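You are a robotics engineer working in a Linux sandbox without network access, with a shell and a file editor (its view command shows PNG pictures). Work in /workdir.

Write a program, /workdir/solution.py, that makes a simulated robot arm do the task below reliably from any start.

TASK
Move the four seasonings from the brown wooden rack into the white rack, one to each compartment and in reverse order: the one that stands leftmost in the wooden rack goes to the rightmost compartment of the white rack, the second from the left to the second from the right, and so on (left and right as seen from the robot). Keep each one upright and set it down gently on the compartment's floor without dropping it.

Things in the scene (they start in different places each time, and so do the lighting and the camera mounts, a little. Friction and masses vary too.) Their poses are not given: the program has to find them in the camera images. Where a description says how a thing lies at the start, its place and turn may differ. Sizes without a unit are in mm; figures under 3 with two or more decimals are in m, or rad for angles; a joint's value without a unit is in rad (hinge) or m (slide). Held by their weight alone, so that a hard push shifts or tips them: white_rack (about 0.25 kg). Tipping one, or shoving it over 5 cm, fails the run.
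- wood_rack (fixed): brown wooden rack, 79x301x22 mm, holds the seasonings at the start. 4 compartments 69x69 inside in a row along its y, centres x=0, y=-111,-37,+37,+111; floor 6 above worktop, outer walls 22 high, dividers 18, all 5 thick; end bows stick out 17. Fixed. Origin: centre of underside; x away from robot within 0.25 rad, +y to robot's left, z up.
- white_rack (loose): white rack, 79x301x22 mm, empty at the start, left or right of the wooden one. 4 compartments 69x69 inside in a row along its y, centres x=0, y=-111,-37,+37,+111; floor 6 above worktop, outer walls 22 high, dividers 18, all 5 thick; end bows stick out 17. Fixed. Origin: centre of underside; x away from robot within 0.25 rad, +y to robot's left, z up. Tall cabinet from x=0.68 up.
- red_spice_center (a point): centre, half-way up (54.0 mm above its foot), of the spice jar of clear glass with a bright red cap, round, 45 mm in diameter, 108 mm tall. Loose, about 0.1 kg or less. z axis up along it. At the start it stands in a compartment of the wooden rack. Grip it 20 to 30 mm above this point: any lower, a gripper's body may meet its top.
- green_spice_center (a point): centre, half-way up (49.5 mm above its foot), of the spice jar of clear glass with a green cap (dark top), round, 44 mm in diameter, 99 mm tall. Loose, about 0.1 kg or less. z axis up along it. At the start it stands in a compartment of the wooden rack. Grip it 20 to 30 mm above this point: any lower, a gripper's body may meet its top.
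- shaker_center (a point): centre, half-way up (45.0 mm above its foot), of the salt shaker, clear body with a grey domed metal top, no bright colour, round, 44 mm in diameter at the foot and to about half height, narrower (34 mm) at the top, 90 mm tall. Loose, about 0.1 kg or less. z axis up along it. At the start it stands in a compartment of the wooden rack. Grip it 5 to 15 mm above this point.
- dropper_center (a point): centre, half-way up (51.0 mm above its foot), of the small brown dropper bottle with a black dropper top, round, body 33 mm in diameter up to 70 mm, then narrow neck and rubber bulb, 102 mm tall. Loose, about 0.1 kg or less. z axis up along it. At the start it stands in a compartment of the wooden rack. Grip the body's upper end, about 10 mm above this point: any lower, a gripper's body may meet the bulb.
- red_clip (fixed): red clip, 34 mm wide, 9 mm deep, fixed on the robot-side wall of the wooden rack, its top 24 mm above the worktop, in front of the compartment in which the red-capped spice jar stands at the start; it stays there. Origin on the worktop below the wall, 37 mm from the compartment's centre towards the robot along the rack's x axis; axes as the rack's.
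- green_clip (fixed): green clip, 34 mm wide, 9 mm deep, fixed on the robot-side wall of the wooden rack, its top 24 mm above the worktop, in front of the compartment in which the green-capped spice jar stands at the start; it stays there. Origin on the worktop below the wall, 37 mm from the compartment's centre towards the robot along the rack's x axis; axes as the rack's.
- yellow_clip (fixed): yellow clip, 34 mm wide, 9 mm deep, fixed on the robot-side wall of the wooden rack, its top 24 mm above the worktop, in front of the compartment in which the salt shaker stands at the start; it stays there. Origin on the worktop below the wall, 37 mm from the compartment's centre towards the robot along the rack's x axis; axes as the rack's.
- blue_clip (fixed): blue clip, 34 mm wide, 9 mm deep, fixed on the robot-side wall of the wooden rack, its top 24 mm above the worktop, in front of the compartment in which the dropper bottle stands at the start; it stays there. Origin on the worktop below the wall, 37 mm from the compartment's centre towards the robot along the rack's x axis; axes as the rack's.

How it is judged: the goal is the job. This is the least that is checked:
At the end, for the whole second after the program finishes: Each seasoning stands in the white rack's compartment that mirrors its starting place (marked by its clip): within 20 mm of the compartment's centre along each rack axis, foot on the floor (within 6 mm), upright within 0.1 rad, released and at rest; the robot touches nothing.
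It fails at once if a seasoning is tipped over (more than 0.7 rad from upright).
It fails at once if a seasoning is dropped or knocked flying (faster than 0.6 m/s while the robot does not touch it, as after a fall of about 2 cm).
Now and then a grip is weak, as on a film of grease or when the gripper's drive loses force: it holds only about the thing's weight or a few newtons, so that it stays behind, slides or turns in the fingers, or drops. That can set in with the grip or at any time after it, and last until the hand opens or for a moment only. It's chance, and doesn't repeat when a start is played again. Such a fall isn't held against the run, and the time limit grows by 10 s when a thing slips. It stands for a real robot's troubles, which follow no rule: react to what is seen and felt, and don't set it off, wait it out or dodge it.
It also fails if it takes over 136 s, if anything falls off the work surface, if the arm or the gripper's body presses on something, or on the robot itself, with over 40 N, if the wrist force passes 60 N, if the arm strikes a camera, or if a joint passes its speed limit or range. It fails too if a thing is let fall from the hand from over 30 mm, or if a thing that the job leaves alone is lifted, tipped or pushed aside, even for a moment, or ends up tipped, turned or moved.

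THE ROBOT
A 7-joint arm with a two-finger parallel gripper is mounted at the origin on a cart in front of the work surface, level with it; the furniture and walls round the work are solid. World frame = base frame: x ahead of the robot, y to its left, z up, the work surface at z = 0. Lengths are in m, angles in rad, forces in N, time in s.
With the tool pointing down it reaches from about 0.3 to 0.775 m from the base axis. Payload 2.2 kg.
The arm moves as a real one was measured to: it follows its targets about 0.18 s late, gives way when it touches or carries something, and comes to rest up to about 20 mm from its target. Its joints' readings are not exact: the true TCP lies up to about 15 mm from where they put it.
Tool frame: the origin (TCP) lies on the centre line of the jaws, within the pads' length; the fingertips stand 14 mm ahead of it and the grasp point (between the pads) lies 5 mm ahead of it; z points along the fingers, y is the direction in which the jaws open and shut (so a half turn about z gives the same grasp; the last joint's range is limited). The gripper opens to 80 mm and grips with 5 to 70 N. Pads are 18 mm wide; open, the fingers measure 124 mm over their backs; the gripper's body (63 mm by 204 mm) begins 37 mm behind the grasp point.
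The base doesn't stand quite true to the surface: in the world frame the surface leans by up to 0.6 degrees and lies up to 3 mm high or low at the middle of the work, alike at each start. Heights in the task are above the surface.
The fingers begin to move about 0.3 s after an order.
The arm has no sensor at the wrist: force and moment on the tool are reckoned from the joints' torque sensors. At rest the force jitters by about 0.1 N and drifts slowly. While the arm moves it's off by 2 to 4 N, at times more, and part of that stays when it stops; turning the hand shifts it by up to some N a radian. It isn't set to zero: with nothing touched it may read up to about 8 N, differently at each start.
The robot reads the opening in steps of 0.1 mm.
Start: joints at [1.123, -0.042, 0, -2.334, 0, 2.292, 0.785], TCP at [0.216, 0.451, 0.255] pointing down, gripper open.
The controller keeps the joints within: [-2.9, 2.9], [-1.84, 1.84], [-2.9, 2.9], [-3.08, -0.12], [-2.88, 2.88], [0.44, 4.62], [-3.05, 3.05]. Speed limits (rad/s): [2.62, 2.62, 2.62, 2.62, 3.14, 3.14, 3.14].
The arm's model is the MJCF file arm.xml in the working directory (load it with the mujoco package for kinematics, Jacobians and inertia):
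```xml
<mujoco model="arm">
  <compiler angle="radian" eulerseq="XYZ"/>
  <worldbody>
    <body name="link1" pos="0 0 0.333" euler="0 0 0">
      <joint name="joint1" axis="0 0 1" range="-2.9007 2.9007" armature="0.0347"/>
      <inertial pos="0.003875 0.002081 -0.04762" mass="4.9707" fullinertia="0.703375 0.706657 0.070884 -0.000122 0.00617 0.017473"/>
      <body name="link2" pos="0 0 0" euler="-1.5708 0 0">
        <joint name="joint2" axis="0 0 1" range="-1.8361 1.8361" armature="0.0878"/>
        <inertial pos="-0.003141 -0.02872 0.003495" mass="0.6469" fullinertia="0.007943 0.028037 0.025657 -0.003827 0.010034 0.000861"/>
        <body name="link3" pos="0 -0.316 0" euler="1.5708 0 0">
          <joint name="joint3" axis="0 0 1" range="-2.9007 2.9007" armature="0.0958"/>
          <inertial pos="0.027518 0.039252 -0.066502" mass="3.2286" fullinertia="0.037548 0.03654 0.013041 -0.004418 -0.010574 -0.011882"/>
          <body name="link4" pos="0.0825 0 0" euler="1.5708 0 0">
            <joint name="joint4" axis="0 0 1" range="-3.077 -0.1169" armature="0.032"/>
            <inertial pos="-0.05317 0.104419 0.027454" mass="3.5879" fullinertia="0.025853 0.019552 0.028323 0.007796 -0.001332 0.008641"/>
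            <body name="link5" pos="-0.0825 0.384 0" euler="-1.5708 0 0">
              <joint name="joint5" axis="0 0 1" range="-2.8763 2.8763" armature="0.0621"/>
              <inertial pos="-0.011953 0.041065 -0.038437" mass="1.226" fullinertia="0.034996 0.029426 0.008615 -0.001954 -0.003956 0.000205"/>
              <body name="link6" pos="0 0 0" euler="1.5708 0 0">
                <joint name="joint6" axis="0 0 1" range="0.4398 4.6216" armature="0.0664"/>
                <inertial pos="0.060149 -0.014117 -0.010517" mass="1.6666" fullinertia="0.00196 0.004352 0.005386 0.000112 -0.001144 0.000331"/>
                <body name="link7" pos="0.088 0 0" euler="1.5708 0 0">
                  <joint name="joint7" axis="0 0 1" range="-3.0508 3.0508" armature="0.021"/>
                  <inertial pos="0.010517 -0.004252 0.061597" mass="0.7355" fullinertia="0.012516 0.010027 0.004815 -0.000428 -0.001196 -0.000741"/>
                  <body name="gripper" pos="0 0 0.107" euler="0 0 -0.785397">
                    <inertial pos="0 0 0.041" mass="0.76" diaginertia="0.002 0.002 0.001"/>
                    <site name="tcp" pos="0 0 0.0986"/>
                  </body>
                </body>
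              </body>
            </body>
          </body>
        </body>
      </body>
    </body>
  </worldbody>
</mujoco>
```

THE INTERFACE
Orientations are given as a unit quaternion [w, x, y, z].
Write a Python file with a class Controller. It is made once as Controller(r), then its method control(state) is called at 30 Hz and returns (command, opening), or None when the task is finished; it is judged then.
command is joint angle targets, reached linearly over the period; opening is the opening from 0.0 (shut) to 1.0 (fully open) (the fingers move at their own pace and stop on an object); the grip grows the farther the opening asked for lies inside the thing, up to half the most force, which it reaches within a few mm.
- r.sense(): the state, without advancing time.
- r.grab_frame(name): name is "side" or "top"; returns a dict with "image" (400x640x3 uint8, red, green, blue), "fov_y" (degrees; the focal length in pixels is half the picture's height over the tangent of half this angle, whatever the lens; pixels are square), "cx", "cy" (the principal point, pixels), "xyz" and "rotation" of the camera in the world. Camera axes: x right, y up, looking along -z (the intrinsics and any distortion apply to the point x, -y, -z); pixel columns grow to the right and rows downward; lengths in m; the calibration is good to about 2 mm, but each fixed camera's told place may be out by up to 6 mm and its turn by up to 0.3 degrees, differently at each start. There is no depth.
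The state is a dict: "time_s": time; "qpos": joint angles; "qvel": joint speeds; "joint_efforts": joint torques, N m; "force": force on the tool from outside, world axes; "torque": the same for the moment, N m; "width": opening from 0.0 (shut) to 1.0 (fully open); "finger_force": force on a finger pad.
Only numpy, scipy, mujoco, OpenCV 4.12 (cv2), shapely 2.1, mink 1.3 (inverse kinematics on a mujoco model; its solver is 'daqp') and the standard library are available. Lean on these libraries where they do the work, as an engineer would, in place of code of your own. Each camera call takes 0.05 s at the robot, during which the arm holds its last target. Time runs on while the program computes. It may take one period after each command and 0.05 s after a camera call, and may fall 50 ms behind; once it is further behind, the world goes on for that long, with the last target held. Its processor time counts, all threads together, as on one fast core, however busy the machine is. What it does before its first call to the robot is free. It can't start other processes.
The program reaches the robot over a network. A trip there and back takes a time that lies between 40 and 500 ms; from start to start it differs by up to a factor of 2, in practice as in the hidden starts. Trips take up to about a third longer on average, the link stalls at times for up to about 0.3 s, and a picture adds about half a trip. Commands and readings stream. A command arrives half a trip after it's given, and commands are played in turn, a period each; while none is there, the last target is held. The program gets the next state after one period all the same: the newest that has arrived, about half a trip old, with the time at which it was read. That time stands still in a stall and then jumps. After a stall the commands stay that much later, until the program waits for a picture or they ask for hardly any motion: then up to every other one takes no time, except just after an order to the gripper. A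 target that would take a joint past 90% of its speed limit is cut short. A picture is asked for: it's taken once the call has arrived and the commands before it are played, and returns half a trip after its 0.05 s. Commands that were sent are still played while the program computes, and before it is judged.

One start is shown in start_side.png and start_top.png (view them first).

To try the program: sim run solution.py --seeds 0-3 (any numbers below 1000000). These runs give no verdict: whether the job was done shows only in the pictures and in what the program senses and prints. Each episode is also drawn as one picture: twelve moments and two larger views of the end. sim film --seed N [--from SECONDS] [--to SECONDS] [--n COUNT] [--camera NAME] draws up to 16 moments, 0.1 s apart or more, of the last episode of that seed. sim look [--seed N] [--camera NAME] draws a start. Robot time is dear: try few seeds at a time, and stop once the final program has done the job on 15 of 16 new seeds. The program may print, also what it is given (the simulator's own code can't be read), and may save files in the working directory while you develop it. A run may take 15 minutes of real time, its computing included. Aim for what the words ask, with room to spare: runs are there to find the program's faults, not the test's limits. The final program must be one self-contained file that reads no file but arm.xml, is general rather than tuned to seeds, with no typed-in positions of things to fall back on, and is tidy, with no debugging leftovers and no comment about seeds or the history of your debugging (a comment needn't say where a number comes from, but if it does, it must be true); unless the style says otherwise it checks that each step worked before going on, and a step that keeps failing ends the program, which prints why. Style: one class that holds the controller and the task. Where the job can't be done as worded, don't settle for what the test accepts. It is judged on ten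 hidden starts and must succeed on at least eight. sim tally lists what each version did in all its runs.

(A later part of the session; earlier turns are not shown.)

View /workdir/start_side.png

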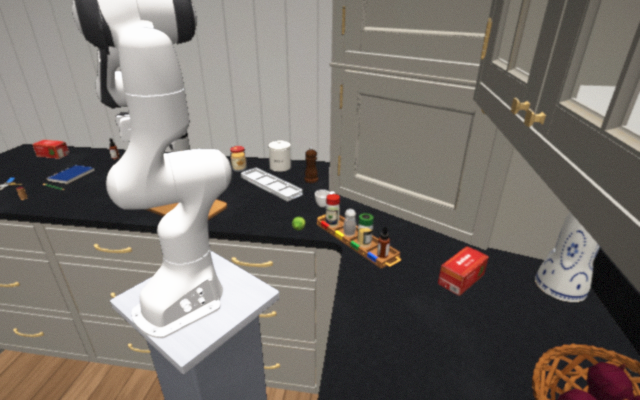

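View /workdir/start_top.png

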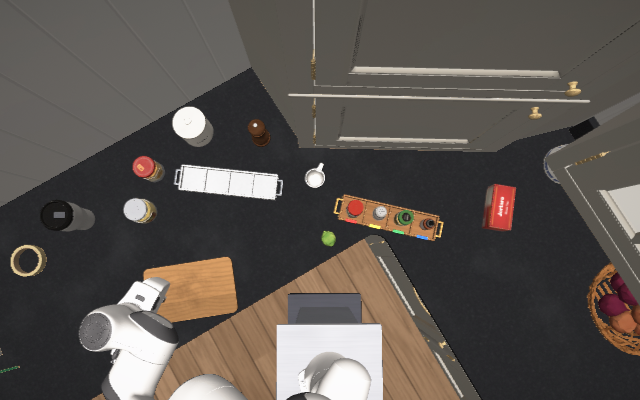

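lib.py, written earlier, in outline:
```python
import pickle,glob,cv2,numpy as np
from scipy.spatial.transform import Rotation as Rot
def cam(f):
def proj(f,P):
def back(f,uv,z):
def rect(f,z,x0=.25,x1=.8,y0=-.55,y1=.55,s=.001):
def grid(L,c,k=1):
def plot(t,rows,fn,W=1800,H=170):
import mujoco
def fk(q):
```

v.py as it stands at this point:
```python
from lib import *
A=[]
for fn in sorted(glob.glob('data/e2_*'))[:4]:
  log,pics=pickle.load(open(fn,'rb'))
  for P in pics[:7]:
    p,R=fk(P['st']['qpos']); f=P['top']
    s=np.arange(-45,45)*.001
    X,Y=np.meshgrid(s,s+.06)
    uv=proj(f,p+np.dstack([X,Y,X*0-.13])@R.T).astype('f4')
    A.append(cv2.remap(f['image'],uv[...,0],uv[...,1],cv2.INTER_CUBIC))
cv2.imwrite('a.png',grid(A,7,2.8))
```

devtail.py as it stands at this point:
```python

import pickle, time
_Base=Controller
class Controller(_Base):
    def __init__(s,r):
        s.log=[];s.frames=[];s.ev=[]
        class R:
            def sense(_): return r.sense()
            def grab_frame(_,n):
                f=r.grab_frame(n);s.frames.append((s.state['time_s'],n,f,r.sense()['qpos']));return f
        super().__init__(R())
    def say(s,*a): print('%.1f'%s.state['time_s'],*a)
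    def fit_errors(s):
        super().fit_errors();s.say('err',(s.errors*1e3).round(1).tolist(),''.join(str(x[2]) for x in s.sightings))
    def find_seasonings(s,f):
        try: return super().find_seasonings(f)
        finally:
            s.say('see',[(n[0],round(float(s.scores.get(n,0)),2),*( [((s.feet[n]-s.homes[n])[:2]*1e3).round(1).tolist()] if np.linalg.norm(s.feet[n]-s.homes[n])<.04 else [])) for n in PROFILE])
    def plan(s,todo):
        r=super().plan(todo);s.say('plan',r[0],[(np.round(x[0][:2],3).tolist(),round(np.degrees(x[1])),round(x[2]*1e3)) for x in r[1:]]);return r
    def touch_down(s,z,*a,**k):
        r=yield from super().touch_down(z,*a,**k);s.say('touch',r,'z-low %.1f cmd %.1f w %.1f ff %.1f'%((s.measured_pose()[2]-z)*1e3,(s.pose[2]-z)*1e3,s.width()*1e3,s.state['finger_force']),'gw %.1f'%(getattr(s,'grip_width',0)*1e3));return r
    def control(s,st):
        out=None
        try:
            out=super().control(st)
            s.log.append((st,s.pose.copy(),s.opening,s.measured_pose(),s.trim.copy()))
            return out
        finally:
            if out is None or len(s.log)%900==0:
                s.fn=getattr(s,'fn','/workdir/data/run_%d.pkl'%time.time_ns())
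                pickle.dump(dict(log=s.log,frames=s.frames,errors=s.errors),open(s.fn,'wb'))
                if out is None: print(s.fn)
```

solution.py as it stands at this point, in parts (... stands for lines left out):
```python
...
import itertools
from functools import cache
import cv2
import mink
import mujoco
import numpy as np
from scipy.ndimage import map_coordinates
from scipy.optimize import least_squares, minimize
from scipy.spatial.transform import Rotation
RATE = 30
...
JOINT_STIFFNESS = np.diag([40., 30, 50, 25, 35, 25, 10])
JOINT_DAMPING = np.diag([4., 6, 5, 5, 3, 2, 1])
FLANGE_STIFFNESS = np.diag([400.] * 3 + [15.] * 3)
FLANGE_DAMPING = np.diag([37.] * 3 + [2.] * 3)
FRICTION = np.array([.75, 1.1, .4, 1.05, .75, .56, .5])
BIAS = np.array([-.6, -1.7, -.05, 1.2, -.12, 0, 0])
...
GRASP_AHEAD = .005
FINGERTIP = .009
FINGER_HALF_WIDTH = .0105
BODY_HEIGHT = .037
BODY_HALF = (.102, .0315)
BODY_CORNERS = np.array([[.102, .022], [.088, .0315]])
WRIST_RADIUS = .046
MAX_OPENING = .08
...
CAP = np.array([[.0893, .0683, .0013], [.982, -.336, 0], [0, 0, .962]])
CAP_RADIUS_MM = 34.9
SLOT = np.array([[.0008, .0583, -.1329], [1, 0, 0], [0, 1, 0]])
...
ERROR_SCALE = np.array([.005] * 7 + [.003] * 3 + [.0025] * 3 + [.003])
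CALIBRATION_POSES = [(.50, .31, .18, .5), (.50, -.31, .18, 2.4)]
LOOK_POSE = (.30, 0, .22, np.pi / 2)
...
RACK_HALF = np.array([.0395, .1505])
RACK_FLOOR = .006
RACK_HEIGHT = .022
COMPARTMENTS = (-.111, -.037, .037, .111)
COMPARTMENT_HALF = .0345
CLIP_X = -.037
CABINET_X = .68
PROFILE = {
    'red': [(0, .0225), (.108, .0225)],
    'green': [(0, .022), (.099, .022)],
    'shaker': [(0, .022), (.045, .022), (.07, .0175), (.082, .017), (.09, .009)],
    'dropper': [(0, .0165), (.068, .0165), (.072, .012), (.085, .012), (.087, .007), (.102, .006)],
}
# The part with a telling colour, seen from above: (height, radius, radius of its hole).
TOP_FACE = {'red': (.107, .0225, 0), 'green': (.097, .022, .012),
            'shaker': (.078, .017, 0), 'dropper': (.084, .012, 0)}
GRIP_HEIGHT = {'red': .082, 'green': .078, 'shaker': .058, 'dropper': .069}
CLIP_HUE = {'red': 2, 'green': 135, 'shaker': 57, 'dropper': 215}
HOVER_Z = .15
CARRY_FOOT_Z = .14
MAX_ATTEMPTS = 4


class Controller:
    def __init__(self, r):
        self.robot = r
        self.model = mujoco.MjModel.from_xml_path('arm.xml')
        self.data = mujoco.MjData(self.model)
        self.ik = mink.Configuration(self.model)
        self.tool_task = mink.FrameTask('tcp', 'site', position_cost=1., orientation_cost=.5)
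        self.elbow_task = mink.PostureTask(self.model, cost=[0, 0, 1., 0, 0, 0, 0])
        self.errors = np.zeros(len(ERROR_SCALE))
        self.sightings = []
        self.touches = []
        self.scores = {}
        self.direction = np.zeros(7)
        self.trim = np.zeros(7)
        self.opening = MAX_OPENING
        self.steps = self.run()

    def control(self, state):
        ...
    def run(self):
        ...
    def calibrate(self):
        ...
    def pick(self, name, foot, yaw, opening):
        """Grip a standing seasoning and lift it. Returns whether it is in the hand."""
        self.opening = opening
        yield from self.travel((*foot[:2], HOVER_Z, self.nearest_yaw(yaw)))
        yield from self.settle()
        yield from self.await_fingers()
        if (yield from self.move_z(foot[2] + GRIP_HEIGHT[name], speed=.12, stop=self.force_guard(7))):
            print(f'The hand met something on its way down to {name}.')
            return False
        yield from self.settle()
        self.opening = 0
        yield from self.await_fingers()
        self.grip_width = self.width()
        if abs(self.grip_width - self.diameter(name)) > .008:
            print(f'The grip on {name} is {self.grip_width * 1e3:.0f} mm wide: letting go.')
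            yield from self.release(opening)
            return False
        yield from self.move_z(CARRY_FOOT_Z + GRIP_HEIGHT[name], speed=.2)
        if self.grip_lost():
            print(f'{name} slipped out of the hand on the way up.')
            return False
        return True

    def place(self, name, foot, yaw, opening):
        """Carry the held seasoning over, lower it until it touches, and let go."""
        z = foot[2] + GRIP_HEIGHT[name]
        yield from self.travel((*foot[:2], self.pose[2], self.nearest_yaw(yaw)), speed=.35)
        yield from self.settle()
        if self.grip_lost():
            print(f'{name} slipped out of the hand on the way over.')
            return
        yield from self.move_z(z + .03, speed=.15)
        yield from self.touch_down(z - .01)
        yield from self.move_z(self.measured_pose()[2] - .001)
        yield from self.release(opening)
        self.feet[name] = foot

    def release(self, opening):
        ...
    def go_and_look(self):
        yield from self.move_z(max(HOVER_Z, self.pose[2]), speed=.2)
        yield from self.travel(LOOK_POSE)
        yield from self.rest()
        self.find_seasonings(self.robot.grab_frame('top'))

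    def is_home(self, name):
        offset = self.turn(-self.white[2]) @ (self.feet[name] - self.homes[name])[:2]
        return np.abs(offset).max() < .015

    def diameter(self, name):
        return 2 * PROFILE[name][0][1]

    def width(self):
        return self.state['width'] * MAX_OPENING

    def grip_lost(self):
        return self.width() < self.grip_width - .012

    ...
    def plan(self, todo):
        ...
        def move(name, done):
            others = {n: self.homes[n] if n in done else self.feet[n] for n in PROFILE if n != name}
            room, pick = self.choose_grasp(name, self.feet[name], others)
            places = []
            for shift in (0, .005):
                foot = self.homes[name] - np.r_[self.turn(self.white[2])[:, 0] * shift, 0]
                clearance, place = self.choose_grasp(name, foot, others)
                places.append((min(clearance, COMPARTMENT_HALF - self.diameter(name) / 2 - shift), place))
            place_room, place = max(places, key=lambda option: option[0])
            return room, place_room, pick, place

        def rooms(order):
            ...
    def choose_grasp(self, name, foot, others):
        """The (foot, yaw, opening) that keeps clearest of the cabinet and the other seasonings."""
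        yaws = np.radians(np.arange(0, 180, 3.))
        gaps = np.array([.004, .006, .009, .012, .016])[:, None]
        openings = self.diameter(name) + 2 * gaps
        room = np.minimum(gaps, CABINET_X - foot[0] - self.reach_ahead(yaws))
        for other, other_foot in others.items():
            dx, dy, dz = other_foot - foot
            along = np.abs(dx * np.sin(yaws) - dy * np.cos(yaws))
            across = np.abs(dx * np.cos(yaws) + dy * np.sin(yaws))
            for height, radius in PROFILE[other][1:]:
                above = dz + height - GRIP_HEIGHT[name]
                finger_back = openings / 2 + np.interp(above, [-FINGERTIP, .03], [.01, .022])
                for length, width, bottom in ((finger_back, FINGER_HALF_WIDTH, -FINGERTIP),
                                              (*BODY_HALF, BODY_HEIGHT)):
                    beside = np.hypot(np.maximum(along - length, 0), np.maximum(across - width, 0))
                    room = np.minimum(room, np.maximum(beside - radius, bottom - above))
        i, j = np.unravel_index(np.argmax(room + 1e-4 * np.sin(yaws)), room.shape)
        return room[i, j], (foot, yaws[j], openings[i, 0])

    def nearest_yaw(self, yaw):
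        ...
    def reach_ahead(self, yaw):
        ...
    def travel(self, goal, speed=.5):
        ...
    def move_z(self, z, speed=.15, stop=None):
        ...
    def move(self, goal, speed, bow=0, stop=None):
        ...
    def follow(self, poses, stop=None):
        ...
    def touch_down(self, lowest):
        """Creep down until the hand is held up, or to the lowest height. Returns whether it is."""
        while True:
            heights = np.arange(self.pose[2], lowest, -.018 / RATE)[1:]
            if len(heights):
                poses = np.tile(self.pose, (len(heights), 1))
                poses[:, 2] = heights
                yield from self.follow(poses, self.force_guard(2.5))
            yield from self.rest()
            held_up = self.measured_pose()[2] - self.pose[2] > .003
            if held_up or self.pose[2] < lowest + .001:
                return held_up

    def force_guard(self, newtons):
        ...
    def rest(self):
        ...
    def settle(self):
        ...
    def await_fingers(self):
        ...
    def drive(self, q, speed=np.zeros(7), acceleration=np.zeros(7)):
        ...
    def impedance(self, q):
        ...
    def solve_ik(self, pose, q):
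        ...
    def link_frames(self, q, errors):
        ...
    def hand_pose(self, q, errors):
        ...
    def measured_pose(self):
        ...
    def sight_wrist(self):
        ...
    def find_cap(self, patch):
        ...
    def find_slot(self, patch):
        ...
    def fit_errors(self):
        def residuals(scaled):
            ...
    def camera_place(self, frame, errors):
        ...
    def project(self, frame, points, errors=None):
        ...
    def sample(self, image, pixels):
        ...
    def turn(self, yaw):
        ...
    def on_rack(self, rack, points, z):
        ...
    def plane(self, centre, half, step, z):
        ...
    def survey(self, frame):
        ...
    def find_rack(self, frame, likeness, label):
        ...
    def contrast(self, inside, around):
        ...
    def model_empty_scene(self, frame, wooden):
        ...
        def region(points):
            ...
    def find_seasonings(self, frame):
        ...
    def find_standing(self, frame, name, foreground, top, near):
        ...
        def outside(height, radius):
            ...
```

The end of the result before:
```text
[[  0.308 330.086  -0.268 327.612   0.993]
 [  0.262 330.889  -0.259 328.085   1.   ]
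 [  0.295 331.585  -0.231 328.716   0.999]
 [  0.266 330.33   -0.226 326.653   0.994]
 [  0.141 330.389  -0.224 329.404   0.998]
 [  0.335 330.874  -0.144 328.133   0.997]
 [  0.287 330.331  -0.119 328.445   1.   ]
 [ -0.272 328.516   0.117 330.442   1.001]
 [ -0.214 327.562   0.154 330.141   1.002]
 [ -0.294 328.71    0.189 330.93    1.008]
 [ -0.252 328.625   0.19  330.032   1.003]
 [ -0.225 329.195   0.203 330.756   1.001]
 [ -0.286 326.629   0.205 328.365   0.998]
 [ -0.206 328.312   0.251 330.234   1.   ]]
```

```bash
cd /workdir; cat > v.py <<'E'
from lib import *
import solution as S
B=[]
for fn in sorted(glob.glob('data/e1_*')):
  log,pics=pickle.load(open(fn,'rb'));c=S.Controller(None)
  for P in pics:
    class R:
        grab_frame=lambda s,n:P[n];sense=lambda s:P['st']
    c.robot=R();c.sight_wrist()
  c.target=P['st']['qpos'];c.pose=np.zeros(4);c.fit_errors();print(c.errors*1e3)
  for P in [pics[i] for i in (5,6,7)]:
    (p6,R6),(p,R)=c.link_frames(P['st']['qpos'],c.errors)
    f=P['side'];u0=proj(f,p-R[:,2]*.135);k=7;im=crop(f,u0,64,k)[:,140:-140].copy()
    pts=[p+R@S.SLOT[0]]+[p+R@[x,y,z] for x in(-.009,.009) for y in(-.04,.04) for z in(-.004,.014)]
    a=np.linspace(0,6.28,20);pts+=list(p6+(S.CAP[0]+.0349*np.c_[np.cos(a),np.sin(a)]@S.CAP[1:])@R6.T)
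    for u in proj(f,np.array(pts)): cv2.circle(im,tuple(((u-u0+64)*k-[140,0]).astype(int)),2,(255,0,0),-1)
    B.append(im)
cv2.imwrite('b.png',grid(B,3))
E
python v.py
```

View /workdir/b.png

```text
[ 0.158  5.304  6.277  0.98   7.512 -4.721  1.562  2.253 -1.831  3.163 -3.993 -1.763  0.466  0.   ]
[-2.371  6.251  5.427  2.605  7.869 -5.877  1.775 -2.826 -0.642 -0.019 -1.069  0.183  0.715  0.   ]
```

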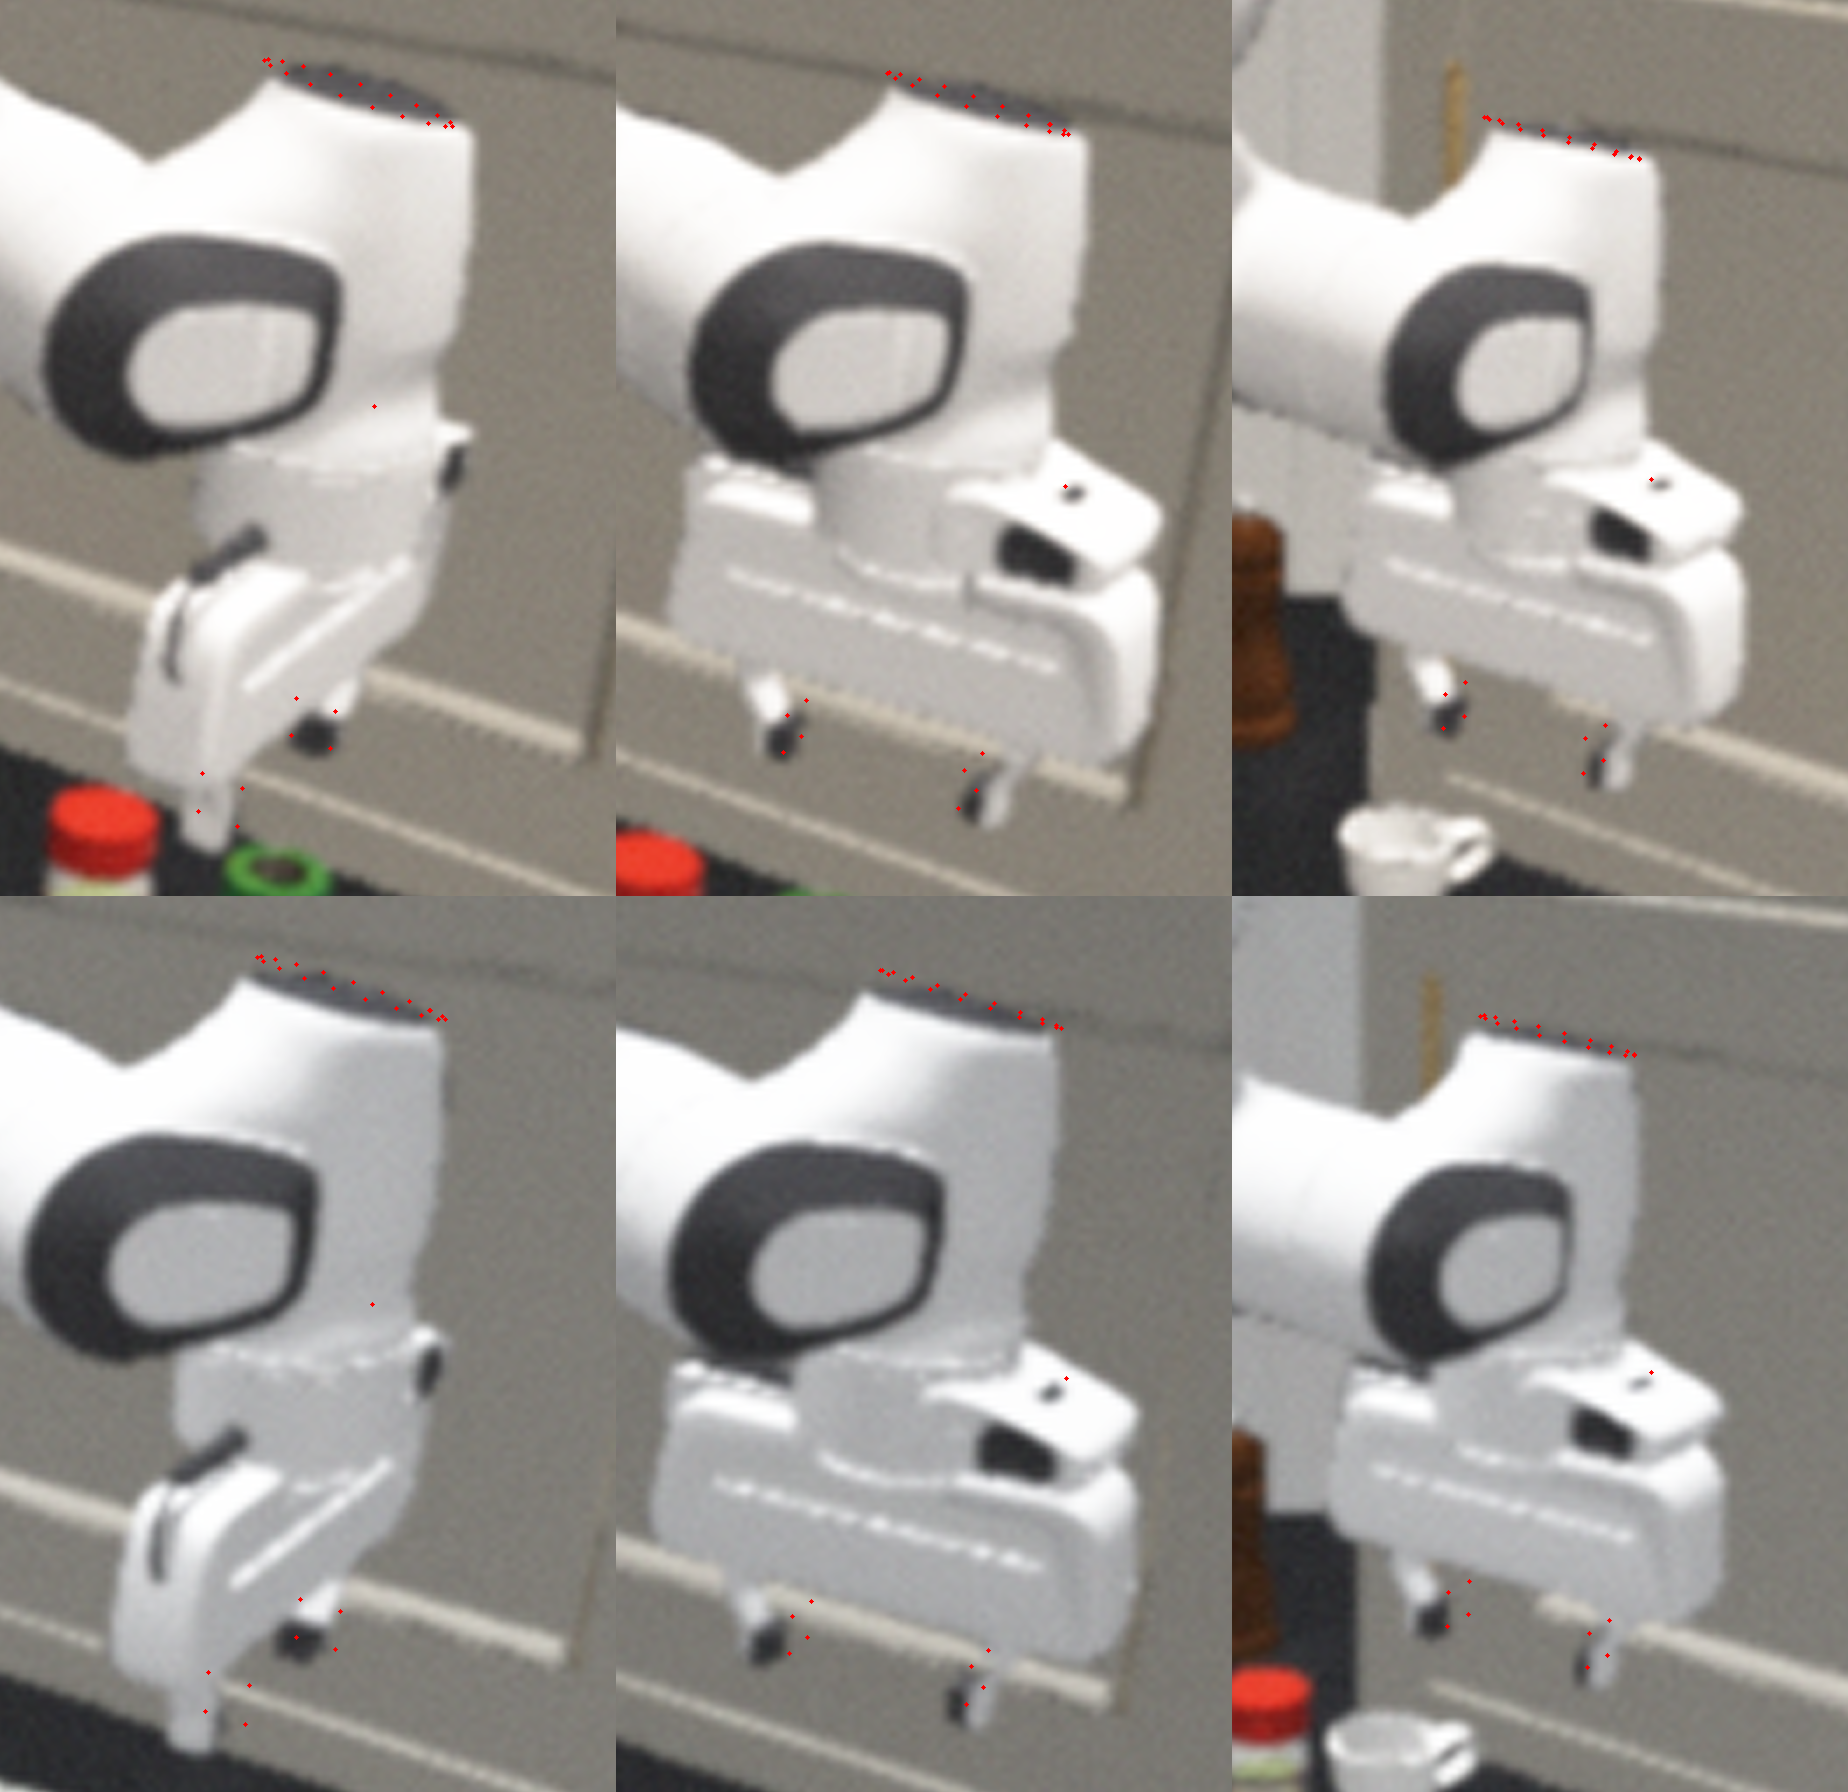

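```bash
cd /workdir; cat solution.py devtail.py > dev.py; cat >> dev.py <<'E'
    def run(s):
        s.target=s.state['qpos'].copy();s.drive(s.target);s.pose=s.measured_pose();s.sight_wrist()
        for base,L in (((.42,.22,.24,.8),[(0,0,0),(0,.5,0),(0,.5,-.8),(0,-.45,-.8),(0,-.45,0),(.5,0,0),(.5,0,-.8),(-.5,0,-.8),(-.5,0,.3),(0,0,0)]),((.42,-.22,.24,2.2),[(0,0,0),(0,.5,0),(0,.5,.8),(0,-.45,.8),(0,-.45,0),(.5,0,0),(.5,0,.8),(-.5,0,.8),(-.5,0,-.2),(0,0,0)])):
            yield from s.travel(base); q0=s.target.copy()
            for d in L:
                a=s.target.copy();b=q0+np.r_[0,0,0,0,d];t=np.linspace(0,1,40);Q=a+np.outer(t**3*(10-15*t+6*t*t),b-a);V=np.gradient(Q,axis=0)*30
                for q,v in zip(Q,V): s.drive(q,v);yield
                s.drive(b);yield from s.rest();n=len(s.sightings);s.sight_wrist();s.robot.grab_frame('side');print(d,[x[2] for x in s.sightings[n:]])
E
sim run dev.py --seeds 9
```

```text
seed 9: ran (42.78 s)
  peaks (forces smoothed over 0.04 s; joint_speed as a share of its limit): {'wrist_N': 2.11, 'joint_speed': 0.73}
  printed:
    (0, 0, 0) [0, 1]
    (0, 0.5, 0) [0, 1]
    (0, 0.5, -0.8) [0, 1]
    (0, -0.45, -0.8) [0]
    (0, -0.45, 0) [0, 1]
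    (0.5, 0, 0) [0]
    (0.5, 0, -0.8) [0]
    (-0.5, 0, -0.8) [0, 1]
    (-0.5, 0, 0.3) [0, 1]
    (0, 0, 0) [0, 1]
    (0, 0, 0) [0, 1]
    (0, 0.5, 0) [0, 1]
    (0, 0.5, 0.8) [0, 1]
    (0, -0.45, 0.8) [0]
    (0, -0.45, 0) [0]
    (0.5, 0, 0) [0, 1]
    (0.5, 0, 0.8) [0, 1]
    (-0.5, 0, 0.8) [0]
    (-0.5, 0, -0.2) [0]
    (0, 0, 0) [0, 1]
    /workdir/data/run_1799222220029183321.pkl
seed 9 drawn, picture: /workdir/pics/film_26_9.png
1 run
```

```bash
cd /workdir; cat > ba2.py <<'E'
from lib import *
import solution as S
from scipy.optimize import least_squares
from scipy.sparse import lil_matrix
runs=[]
for fn in sorted(glob.glob('data/e[123]_*')):
    runs.append([(P['top'],P['st']['qpos']) for P in pickle.load(open(fn,'rb'))[1]])
for fn in sorted(glob.glob('data/run_*'))[:3]:
    runs.append([(f,q) for t,n,f,q in pickle.load(open(fn,'rb'))['frames'] if n=='top'][:21])
O=[]
for i,r in enumerate(runs):
    c=S.Controller(None)
    for f,q in r:
        class R:
            grab_frame=lambda s,n:f;sense=lambda s:{'qpos':q}
        c.robot=R();c.sight_wrist()
    O+=[(i,)+s for s in c.sightings]
n=len(runs);print(n,len(O))
I=np.array([o[0] for o in O]);K=np.array([o[3] for o in O])
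def res(x,sd):
    r=[];E=np.c_[x[17:].reshape(n,13),np.zeros(n)];E[:,:7]+=x[:7]
    for i,f,q,k,_,uv in O:
        p,R=c.link_frames(q,E[i])[k];cc=np.array([f['cx'],f['cy']]);u=c.project(f,p+R@x[7+3*k:10+3*k],E[i])-cc
        r.append((u*(1+x[13]+x[14]*(u@u)/450**2)+cc+x[15:17]*450-uv)/.1)
    return np.r_[np.ravel(r),x[17:]/np.tile(np.r_[[sd]*7,[.003]*3,[.0025]*3],n),x[:7]/.02,x[13:17]/[.003,.01,.002,.002]]
for sd in (.0002,.003):
    s=least_squares(res,np.r_[np.zeros(7),S.CAP[0],S.SLOT[0],np.zeros(4+13*n)],x_scale=.001,args=(sd,),loss='soft_l1',f_scale=2,max_nfev=12);C=np.linalg.inv(s.jac.T@s.jac)
    print(sd,s.cost,'\n',(s.x[:17]*1e3).round(1),'\n',(np.sqrt(np.diag(C))[:17]*1e3).round(1))
    r=s.fun[:2*len(O)].reshape(-1,2)*.1;print([r[I==i].std().round(2) for i in range(n)])
    print(s.x[17:].reshape(n,13).mean(0)*1e3,s.x[17:].reshape(n,13).std(0)*1e3)
print(np.c_[K,r][I==n-1].round(2).T)
E
time python ba2.py
```

```text
12 178
0.0002 684.4910755566625 
 [   1.9    2.     1.9   -1.8    0.1   -0.2    0.    90.8   68.4    1.9    0.5   58.2 -134.1   -2.5   -0.2   -1.6    0.7] 
 [ 1.1  1.3  0.9  0.9  2.9  3.7 20.   0.5  0.4  0.3  1.2  0.1  0.6  1.4  1.5  0.8  0.9]
[np.float64(0.15), np.float64(0.17), np.float64(0.19), np.float64(0.22), np.float64(0.21), np.float64(0.33), np.float64(0.15), np.float64(0.26), np.float64(0.41), np.float64(0.27), np.float64(0.12), np.float64(0.22)]
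[ 0.096  0.067  0.093 -0.077  0.006 -0.002  0.001  0.019 -0.136  0.205 -0.145 -0.088 -0.099] [0.497 0.177 0.427 0.482 0.051 0.041 0.03  1.579 1.361 1.022 1.425 1.498 0.91 ]
0.003 673.7066697068324 
 [   1.8    1.9    1.9   -1.8    0.1   -0.2    0.    90.8   68.4    2.     0.4   58.3 -134.1   -2.5   -0.2   -1.5    0.6] 
 [ 1.5  1.7  1.4  1.4  3.4  4.6 20.   0.6  0.4  0.3  1.2  0.1  0.7  1.4  1.6  0.8  1. ]
[np.float64(0.15), np.float64(0.15), np.float64(0.17), np.float64(0.23), np.float64(0.17), np.float64(0.31), np.float64(0.12), np.float64(0.22), np.float64(0.31), np.float64(0.47), np.float64(0.11), np.float64(0.23)]
[ 0.148  0.161  0.154 -0.149  0.012 -0.018  0.002  0.012 -0.134  0.203 -0.145 -0.08  -0.095] [0.695 0.298 0.622 0.798 0.099 0.092 0.066 1.527 1.312 0.936 1.391 1.441 0.838]
[[ 0.    1.    0.    1.    0.    1.    0.    1.    0.    0.    1.    0.    0.    0.    1.    0.    1.    0.    1.    0.    1.    0.    1.    0.
   1.    0.    0.    0.    1.    0.    1.    0.    0.    0.    1.  ]
 [-0.01  0.03  0.19 -0.21  0.16 -0.71  0.17 -0.72  0.12  0.13  0.42 -0.22 -0.11  0.13 -0.09  0.14  0.07  0.17 -0.19 -0.09 -0.07  0.11 -0.18  0.1
  -0.01 -0.15 -0.15  0.23 -0.22  0.21 -0.15  0.05  0.24 -0.16 -0.03]
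 [ 0.03  0.11  0.15 -0.1  -0.28 -0.07 -0.26 -0.01 -0.04 -0.03  0.05  0.12  0.32 -0.18  0.   -0.21  0.08  0.07 -0.1   0.11  0.02 -0.02 -0.43 -0.01
  -0.24  0.25  0.23 -0.41 -0.11 -0.4  -0.03  0.59  0.41  0.15  0.  ]]

real	2m3.338s
user	2m8.777s
sys	0m0.469s
```

```bash
cd /workdir; python - <<'E'
s=open('ba2.py').read()
s=s[:s.index('for sd in')]+'''
def jac(x,sd):
    r0=res(x,sd);J=np.zeros((len(r0),len(x)));own=np.r_[np.repeat(I,2),np.repeat(np.arange(n),13),[-1]*11]
    for k in range(17): y=x.copy();y[k]+=1e-6;J[:,k]=(res(y,sd)-r0)/1e-6
    for k in range(13):
        y=x.copy();y[17+k::13]+=1e-6;d=(res(y,sd)-r0)/1e-6
        for i in range(n): J[own==i,17+13*i+k]=d[own==i]
    return r0,J
for sd in (.0002,.003):
    x=np.r_[np.zeros(7),S.CAP[0],S.SLOT[0],np.zeros(4+13*n)]
    for it in range(8):
        r,J=jac(x,sd);w=np.ones(len(r))
        if it: w[:2*len(O)]=(1+(r[:2*len(O)]/1.5)**2)**-.5
        x-=np.linalg.lstsq(J*w[:,None],r*w,rcond=None)[0]
    C=np.linalg.inv((J.T*w**2)@J)
    print(sd,(r*w)@(r*w),'\\n',(x[:17]*1e3).round(1),'\\n',(np.sqrt(np.diag(C))[:17]*1e3).round(1))
    r=r[:2*len(O)].reshape(-1,2)*.1;print(np.array([r[I==i].std() for i in range(n)]))
    print(x[17:].reshape(n,13).mean(0)*1e3,x[17:].reshape(n,13).std(0)*1e3)
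print(np.c_[K,r][I==n-1].round(2).T)
'''
open('ba2.py','w').write(s)
E
time python ba2.py
```

```text
12 178
0.0002 162.91465494266797 
 [  -1.5    5.4    7.1   -1.1   19.1  -11.4   -0.    89.3   70.4    0.2    1.5   58.5 -137.1   -2.1   -1.5   -1.2   -0.6] 
 [ 0.9  1.1  0.7  0.8  2.1  3.2 20.   0.4  0.3  0.2  1.2  0.1  0.5  1.2  1.3  0.7  0.8]
[0.057 0.062 0.095 0.117 0.06  0.065 0.056 0.054 0.015 0.046 0.039 0.154]
[-0.     0.     0.    -0.     0.    -0.    -0.     0.832 -0.168  0.082 -0.067 -0.321  0.052] [0.017 0.015 0.017 0.022 0.01  0.011 0.011 2.752 1.579 2.385 2.213 1.304 2.701]
0.003 141.2707231558484 
 [  -1.8    5.1    7.3   -1.2   18.1   -9.1   -0.    89.6   70.2    0.2    1.4   58.5 -136.9   -2.2   -1.7   -1.2   -0.6] 
 [ 1.3  1.5  1.2  1.2  2.4  3.9 20.   0.5  0.4  0.2  1.2  0.1  0.5  1.2  1.3  0.7  0.9]
[0.048 0.049 0.093 0.114 0.051 0.062 0.048 0.045 0.005 0.043 0.034 0.15 ]
[-0.003  0.01   0.014 -0.002  0.034 -0.017 -0.     0.96  -0.122  0.003 -0.155 -0.247  0.044] [1.307 1.219 0.514 1.038 0.622 0.876 1.106 2.457 1.519 2.073 2.124 1.038 1.083]
[[ 0.    1.    0.    1.    0.    1.    0.    1.    0.    0.    1.    0.    0.    0.    1.    0.    1.    0.    1.    0.    1.    0.    1.    0.
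   1.    0.    0.    0.    1.    0.    1.    0.    0.    0.    1.  ]
 [ 0.01  0.22  0.11 -0.04  0.11 -0.05  0.12 -0.14 -0.11 -0.11  0.16 -0.18 -0.06 -0.02 -0.13 -0.01  0.11  0.1  -0.02 -0.02 -0.06  0.01  0.01 -0.
   0.3  -0.1  -0.1   0.39  0.02  0.37  0.05  0.01  0.19 -0.08 -0.02]
 [ 0.02  0.06  0.13 -0.11 -0.1   0.01 -0.09  0.01 -0.14 -0.14  0.01  0.1   0.3  -0.13  0.11 -0.16  0.08  0.06 -0.11  0.01  0.03  0.03 -0.    0.04
   0.1  -0.08 -0.1  -0.41  0.01 -0.41 -0.01  0.44  0.27  0.05  0.01]]

real	0m37.719s
user	0m44.878s
sys	0m0.795s
```

```bash
cd /workdir; sed -i 's/^CAP = .*/CAP = np.array([[.0893, .0704, 0], [.982, -.336, 0], [0, 0, .962]])/; s/^SLOT = .*/SLOT = np.array([[0, .0585, -.137], [1, 0, 0], [0, 1, 0]])/; s/^ERROR_SCALE = .*/ERROR_SCALE = np.array([.006] * 4 + [.015] * 3 + [.003] * 3 + [.0025] * 3 + [.003])/' solution.py
cat > t4.py <<'E'
from lib import *
import solution as S,sys
def ev(fn):
    D=pickle.load(open(fn,'rb'));log=D['log'];F=[x for x in D['frames'] if x[1]=='top'];c=S.Controller(None)
    for t,n,f,q in F[:4]:
        class R:
            grab_frame=lambda s,n:f;sense=lambda s:{'qpos':q}
        c.robot=R();c.sight_wrist()
    c.target=q;c.pose=np.zeros(4)
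    T=np.array([l[0]['time_s'] for l in log]);k=min((i for i in range(len(log)) if log[i][2]==0 and T[i]<13 and log[i][0]['width']<.02),key=lambda i:log[i][3][2]-1e-7*i)
    c.touches=[(log[k][0]['qpos'],.123)];c.fit_errors();print((c.errors*1e3).round(1));c.survey(F[3][2])
    for (t0,*_),(t1,_,f,_) in zip(F[3:],F[4:]):
        I=[i for i in range(len(log)) if t0<T[i]<t1 and log[i][0]['finger_force']>20]
        if not I: continue
        a,b=[c.hand_pose(log[i][0]['qpos'],c.errors) for i in(I[0],I[-1])]
        n=min(c.feet,key=lambda n:np.linalg.norm(c.feet[n][:2]-a[:2]));p0=c.feet[n].copy();c.feet[n]=np.r_[b[:2],.006];c.find_seasonings(f)
        e0=c.turn(-a[3])@(p0-a[:3])[:2]*1e3;e1=c.turn(-b[3])@(c.feet[n]-b[:3])[:2]*1e3
        print('  ',n,a[[0,1,3]],b[[0,1,3]],'pick(across,along)',e0.round(1),'place',e1.round(1),'dz %.1f'%((b[2]-a[2])*1e3),'slope %.4f'%((b[2]-a[2])/(b[1]-a[1]+1e-9)))
for fn in sys.argv[1:]: ev(fn)
E
python t4.py data/run_17992219*
```

```text
[  1.    2.7   5.8  -3.9  21.5  -8.7 -26.8   1.4  -2.3   3.5  -3.7  -2.3   0.5  -1.8]
   red [ 0.498 -0.271  1.584] [0.504 0.297 1.584] pick(across,along) [-2.  -0.2] place [-6.   1.1] dz 5.4 slope 0.0096
   green [ 0.515 -0.343  1.586] [0.506 0.371 1.585] pick(across,along) [-2.9  0.7] place [-6.   1.1] dz 13.6 slope 0.0190
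   shaker [ 0.464 -0.123  1.584] [ 0.464 -0.123  1.584] pick(across,along) [-1.9  0.2] place [-2.  1.] dz -0.1 slope -6.9820
   shaker [ 0.462 -0.124  1.582] [ 0.462 -0.124  1.582] pick(across,along) [-0.2 -1.5] place [0. 1.] dz -0.0 slope -2.7087
   shaker [ 0.46  -0.124  1.583] [ 0.46  -0.124  1.583] pick(across,along) [-0.4 -0.3] place [0. 1.] dz -0.1 slope 11.4406
   shaker [ 0.458 -0.124  1.583] [ 0.458 -0.124  1.583] pick(across,along) [ 0.  -0.9] place [0. 1.] dz -0.1 slope 40.2178
[ -1.7   4.3   4.8  -0.7  21.6 -12.8 -27.7  -2.4  -1.1   0.7  -0.9   0.7   0.6   0.7]
   red [0.514 0.01  1.584] [ 0.517 -0.161  1.583] pick(across,along) [-1.4 -0.5] place [1. 2.] dz -1.4 slope 0.0082
   green [0.545 0.148 1.584] [ 0.533 -0.308  1.585] pick(across,along) [-0.9 -0.2] place [3. 2.] dz -3.8 slope 0.0082
   shaker [0.527 0.075 1.583] [0.527 0.075 1.583] pick(across,along) [ 0.6 -0.4] place [0. 2.] dz 0.0 slope -0.9315
   shaker [0.524 0.074 1.583] [0.524 0.074 1.583] pick(across,along) [ 0.3 -1.1] place [0. 2.] dz -0.1 slope -14.8497
   shaker [0.522 0.075 1.583] [0.522 0.075 1.583] pick(across,along) [-0.4 -0.1] place [-1.  2.] dz -0.1 slope -11.4831
   shaker [0.521 0.075 1.584] [0.521 0.075 1.584] pick(across,along) [-1.1  0.9] place [-1.  1.] dz -0.0 slope -3.8933
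```

```bash
cd /workdir; cat > t5.py <<'E'
from lib import *
import solution as S
out={n:[] for n in S.PROFILE}
for fn in sorted(glob.glob('data/cap_*')):
    d=pickle.load(open(fn,'rb'));f=d['top'][0];c=S.Controller(None);c.survey(f)
    im=np.float32(f['image']);fg=np.float32(np.clip(np.abs(im-c.empty).max(2)/c.tolerance-.8,0,1))
    C=[]
    for n,y in zip(c.feet,S.COMPARTMENTS):
        g=c.plane((-.037,y),(.003,.026),.0005,0)[...,:2];uv=c.project(f,c.on_rack(c.wood,g,.024))
        p=c.sample(im,uv).mean(0);bg=(p[:4].mean(0)+p[-4:].mean(0))/2;fgc=p[42:62].mean(0)
        w=((p-bg)@(fgc-bg)/((fgc-bg)@(fgc-bg))).clip(0,1);C.append(w@g[0,:,1]/w.sum())
    sh=np.mean(C)
    for n,y in zip(c.feet,S.COMPARTMENTS):
        p=c.feet[n];e=c.turn(-c.wood[2])@(p[:2]-c.wood[:2])-[0,y+sh]
        s,b=c.find_standing(f,n,fg,fg*0,p)
        out[n].append((p[1],e[0]*1e3,e[1]*1e3,(b-p)[1]*1e3,(b-p)[0]*1e3,sh*1e3))
for n,o in list(out.items())+[('all',sum(out.values(),[]))]:
    o=np.array(o);print(n,[np.polyfit(o[:,0],o[:,k],1).round(1) for k in range(1,6)],o[:,2].std())
E
python t5.py
```

```text
red [array([-3.7, -0.6]), array([2.8, 1.3]), array([2.9, 0.4]), array([1.4, 0.4]), array([-0.5, -0.4])] 2.3266535502600276
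green [array([ 1.1, -0.6]), array([ 2.8, -1.5]), array([3.3, 0. ]), array([-0.1,  0.6]), array([-0.7, -0.3])] 2.8628737373518796
shaker [array([ 0.3, -1.5]), array([ 2.1, -1.7]), array([10.2,  0.2]), array([1. , 1.1]), array([-1.1, -0.3])] 2.3538423909188486
dropper [array([6.1, 0.1]), array([-11.4,  -2.2]), array([3.7, 0.3]), array([-0. ,  0.5]), array([-0.9, -0.3])] 3.0752609537343423
all [array([ 0.5, -0.6]), array([-0.9, -1.1]), array([4.9, 0.3]), array([0.7, 0.6]), array([-0.8, -0.4])] 2.965987575818192
```

```bash
cd /workdir; python - <<'E'
s=open('solution.py').read()
def R(a,b):
    global s
    assert a in s,a
    s=s.replace(a,b)
R("(.107, .0225, 0), 'green': (.097,","(.103, .0225, 0), 'green': (.092,")
R("(.078, .017, 0), 'dropper': (.084,","(.072, .017, 0), 'dropper': (.08,")
R("(.045, .022), (.07, .0175), (.082, .017)","(.04, .022), (.06, .018), (.082, .017)")
R("'shaker': .058, 'dropper': .069}","'shaker': .059, 'dropper': .069}\nGRIP_WIDTH = {'red': .045, 'green': .044, 'shaker': .038, 'dropper': .033}")
R("self.grip_width - self.diameter(name)","self.grip_width - GRIP_WIDTH[name]")
R("openings = self.diameter(name)","openings = GRIP_WIDTH[name]")
R("self.diameter(name) / 2","PROFILE[name][0][1]")
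R("""    def diameter(self, name):
        return 2 * PROFILE[name][0][1]

""","")
R("touch_down(z - .01)","touch_down(z - .016)")
R("self.pose[2] > .003","self.pose[2] > .002")
R("""        yield from self.move_z(max(HOVER_Z""","""        self.trim = np.zeros(7)
        yield from self.move_z(max(HOVER_Z""")
open('solution.py','w').write(s)
d=open('devtail.py').read()
d=d.replace("            return out\n","""            ff=st['finger_force'];w=s.opening==0 and st['width']>.1 and len(s.log)>3 and s.log[-2][0]['finger_force']>25>ff
            if w: s.say('WEAK',round(ff,1),s.pose.round(3))
            return out
""")
open('devtail.py','w').write(d)
E
cat solution.py devtail.py > dev.py; time sim run dev.py --seeds 2-7 > out.txt; grep -v " err " out.txt
```

```text
seed 2: ran (25.91 s, 0.45 s of it while the program computed)
  peaks (forces smoothed over 0.04 s; joint_speed as a share of its limit): {'wrist_N': 3.05, 'joint_speed': 0.74}
  printed:
    6.3 see [('r', 0.8), ('g', 0.66), ('s', 0.71), ('d', 0.66)]
    9.4 touch True z-low 20.7 cmd 18.6 w 0.4 ff 1.4 gw 0.0
    9.4 see [('r', 0.79), ('g', 0.66), ('s', 0.71), ('d', 0.66)]
    9.9 plan shaker [([0.543, 0.076], 90, 70), ([0.613, -0.187], 12, 70)]
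    20.9 touch True z-low 14.4 cmd 10.0 w 34.3 ff 34.5 gw 34.3
    24.4 see [('r', 0.79), ('g', 0.66), ('s', 0.47, [0.0, 0.0]), ('d', 0.66)]
    Giving up: shaker is not seen
    /workdir/data/run_1799222614743247941.pkl
seed 3: ran (25.41 s, 0.45 s of it while the program computed)
  peaks (forces smoothed over 0.04 s; joint_speed as a share of its limit): {'wrist_N': 3.97, 'joint_speed': 0.74}
  printed:
    6.1 see [('r', 0.68), ('g', 0.79), ('s', 0.64), ('d', 0.64)]
    9.8 touch True z-low 16.4 cmd 11.4 w 0.4 ff 1.9 gw 0.0
    9.8 see [('r', 0.68), ('g', 0.79), ('s', 0.64), ('d', 0.64)]
    10.4 plan shaker [([0.454, -0.11], 90, 70), ([0.55, 0.037], 90, 70)]
    20.8 touch True z-low 19.0 cmd 16.0 w 34.6 ff 34.8 gw 34.6
    23.9 see [('r', 0.69), ('g', 0.78), ('s', 0.49, [0.0, 0.0]), ('d', 0.64)]
    Giving up: shaker is not seen
    /workdir/data/run_1799222612674737176.pkl
seed 4: ran (80.13 s, 0.87 s of it while the program computed)
  peaks (forces smoothed over 0.04 s; joint_speed as a share of its limit): {'wrist_N': 7.04, 'joint_speed': 0.74}
  printed:
    6.3 see [('r', 0.72), ('g', 0.73), ('s', 0.63), ('d', 0.68)]
    10.7 touch True z-low 19.9 cmd 9.0 w 0.4 ff 3.3 gw 0.0
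    10.7 see [('r', 0.72), ('g', 0.74), ('s', 0.63), ('d', 0.68)]
    11.3 plan red [([0.644, 0.313], 9, 53), ([0.563, -0.401], 60, 77)]
    24.2 touch True z-low 9.6 cmd 4.0 w 43.3 ff 35.0 gw 43.3
    27.8 see [('r', 0.81, [-2.0, 3.0]), ('g', 0.73), ('s', 0.63), ('d', 0.68)]
    27.8 plan green [([0.627, 0.237], 9, 62), ([0.576, -0.329], 51, 68)]
    42.3 touch True z-low 10.9 cmd 5.2 w 42.0 ff 34.9 gw 42.0
    45.6 see [('r', 0.81, [-2.0, 3.0]), ('g', 0.77, [-1.0, 3.0]), ('s', 0.62), ('d', 0.68)]
    45.6 plan dropper [([0.593, 0.089], 27, 65), ([0.6, -0.183], 21, 65)]
    The grip on dropper is 23 mm wide: letting go.
    54.5 see [('r', 0.81, [-2.0, 3.0]), ('g', 0.77, [-1.0, 3.0]), ('s', 0.63), ('d', 0.67)]
    54.5 plan dropper [([0.593, 0.088], 27, 65), ([0.6, -0.183], 21, 65)]
    The grip on dropper is 23 mm wide: letting go.
    62.0 see [('r', 0.81, [-2.0, 3.0]), ('g', 0.77, [-1.0, 3.0]), ('s', 0.63), ('d', 0.67)]
    62.0 plan dropper [([0.593, 0.088], 27, 65), ([0.6, -0.183], 21, 65)]
    The grip on dropper is 23 mm wide: letting go.
    69.6 see [('r', 0.81, [-2.0, 3.0]), ('g', 0.77, [-1.0, 3.0]), ('s', 0.63), ('d', 0.64)]
    69.6 plan dropper [([0.592, 0.088], 30, 65), ([0.6, -0.183], 21, 65)]
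    The grip on dropper is 23 mm wide: letting go.
    78.5 see [('r', 0.81, [-2.0, 3.0]), ('g', 0.77, [-1.0, 3.0]), ('s', 0.63), ('d', 0.69)]
    78.5 plan dropper [([0.591, 0.089], 30, 65), ([0.6, -0.183], 21, 65)]
    Giving up: dropper is not in its compartment after 4 attempts
    /workdir/data/run_1799222640239362715.pkl
seed 5: ran (58.74 s, 0.71 s of it while the program computed)
  peaks (forces smoothed over 0.04 s; joint_speed as a share of its limit): {'wrist_N': 4.22, 'joint_speed': 0.74}
  printed:
    6.4 see [('r', 0.76), ('g', 0.73), ('s', 0.65), ('d', 0.66)]
    10.3 touch True z-low 16.5 cmd 11.4 w 0.4 ff 1.8 gw 0.0
    10.3 see [('r', 0.76), ('g', 0.73), ('s', 0.65), ('d', 0.66)]
    10.9 plan red [([0.565, -0.157], 57, 77), ([0.433, 0.2], 90, 77)]
    21.0 touch True z-low 18.8 cmd 16.6 w 43.3 ff 35.0 gw 43.3
    24.0 see [('r', 0.84, [0.0, 0.0]), ('g', 0.72), ('s', 0.65), ('d', 0.67)]
    24.0 plan green [([0.561, -0.24], 90, 76), ([0.45, 0.272], 90, 76)]
    36.1 touch True z-low 20.0 cmd 15.4 w 42.0 ff 34.7 gw 42.0
    39.2 see [('r', 0.84, [0.0, 0.0]), ('g', 0.79, [1.0, 0.0]), ('s', 0.64), ('d', 0.65)]
    39.2 plan shaker [([0.539, -0.382], 90, 70), ([0.484, 0.416], 90, 70)]
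    53.5 touch True z-low 22.4 cmd 17.8 w 33.9 ff 34.6 gw 33.9
    57.2 see [('r', 0.84, [0.0, 0.0]), ('g', 0.79, [1.0, 0.0]), ('s', 0.43, [0.0, 0.0]), ('d', 0.65)]
    Giving up: shaker is not seen
    /workdir/data/run_1799222649574514692.pkl
seed 6: ran (67.0 s, 0.81 s of it while the program computed)
  peaks (forces smoothed over 0.04 s; joint_speed as a share of its limit): {'wrist_N': 3.47, 'joint_speed': 0.74}
  printed:
    6.5 see [('r', 0.77), ('g', 0.7), ('s', 0.65), ('d', 0.67)]
    9.7 touch True z-low 19.4 cmd 17.4 w 0.4 ff 1.3 gw 0.0
    9.7 see [('r', 0.77), ('g', 0.7), ('s', 0.65), ('d', 0.67)]
    10.2 plan red [([0.558, 0.085], 90, 77), ([0.504, -0.139], 90, 77)]
    14.8 WEAK 1.6 [0.558 0.085 0.089 1.571]
    red slipped out of the hand on the way up.
    17.6 see [('r', 0.76), ('g', 0.7), ('s', 0.65), ('d', 0.68)]
    17.6 plan red [([0.557, 0.085], 90, 77), ([0.504, -0.139], 90, 77)]
    21.7 WEAK 11.0 [0.557 0.085 0.095 1.571]
    28.3 touch True z-low 15.5 cmd 9.4 w 43.3 ff 35.0 gw 43.3
    31.2 see [('r', 0.84, [0.0, 2.0]), ('g', 0.7), ('s', 0.65), ('d', 0.66)]
    31.2 plan green [([0.567, 0.153], 54, 76), ([0.498, -0.213], 90, 76)]
    43.5 touch True z-low 13.2 cmd 8.8 w 42.0 ff 34.9 gw 42.0
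    46.6 see [('r', 0.84, [-1.0, 2.0]), ('g', 0.75, [0.0, 1.0]), ('s', 0.64), ('d', 0.66)]
    46.6 plan shaker [([0.573, 0.307], 48, 70), ([0.486, -0.36], 90, 70)]
    62.0 touch True z-low 9.9 cmd 6.4 w 35.5 ff 34.6 gw 35.5
    65.5 see [('r', 0.84, [0.0, 2.0]), ('g', 0.75, [0.0, 1.0]), ('s', 0.46, [0.0, 0.0]), ('d', 0.66)]
    Giving up: shaker is not seen
    /workdir/data/run_1799222788580214115.pkl
seed 7: ran (64.53 s, 0.73 s of it while the program computed)
  peaks (forces smoothed over 0.04 s; joint_speed as a share of its limit): {'wrist_N': 4.04, 'joint_speed': 0.74}
  printed:
    6.2 see [('r', 0.78), ('g', 0.7), ('s', 0.69), ('d', 0.63)]
    9.6 touch True z-low 18.8 cmd 13.8 w 0.4 ff 1.4 gw 0.0
    9.6 see [('r', 0.78), ('g', 0.7), ('s', 0.69), ('d', 0.63)]
    10.2 plan red [([0.502, -0.081], 90, 77), ([0.54, 0.254], 90, 77)]
    20.9 touch True z-low 20.5 cmd 17.2 w 43.2 ff 35.0 gw 43.2
    24.1 see [('r', 0.83, [1.0, -2.0]), ('g', 0.7), ('s', 0.68), ('d', 0.61)]
    24.1 plan green [([0.475, -0.23], 90, 76), ([0.516, 0.4], 90, 76)]
    37.1 touch True z-low 22.8 cmd 20.2 w 42.0 ff 34.9 gw 42.0
    40.5 see [('r', 0.83, [1.0, -2.0]), ('g', 0.74, [1.0, -1.0]), ('s', 0.67), ('d', 0.61)]
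    40.5 plan shaker [([0.509, -0.01], 90, 70), ([0.552, 0.181], 90, 70)]
    52.2 touch True z-low 18.5 cmd 13.6 w 34.7 ff 34.8 gw 34.7
    55.8 see [('r', 0.83, [1.0, -2.0]), ('g', 0.75, [1.0, -1.0]), ('s', 0.51, [2.0, 0.0]), ('d', 0.61)]
    55.8 plan dropper [([0.488, -0.157], 90, 65), ([0.528, 0.327], 90, 65)]
    The grip on dropper is 24 mm wide: letting go.
    62.9 see [('r', 0.83, [1.0, -2.0]), ('g', 0.74, [1.0, -1.0]), ('s', 0.5, [2.0, 0.0]), ('d', 0.61)]
    Giving up: shaker is not seen
    /workdir/data/run_1799222750534999926.pkl
seed 2 drawn, picture: /workdir/pics/film_32_2.png
seed 3 drawn, picture: /workdir/pics/film_32_3.png
seed 4 drawn, picture: /workdir/pics/film_32_4.png
seed 5 drawn, picture: /workdir/pics/film_32_5.png
seed 6 drawn, picture: /workdir/pics/film_32_6.png
seed 7 drawn, picture: /workdir/pics/film_32_7.png
6 run

real	8m5.040s
user	0m0.101s
sys	0m0.032s
```

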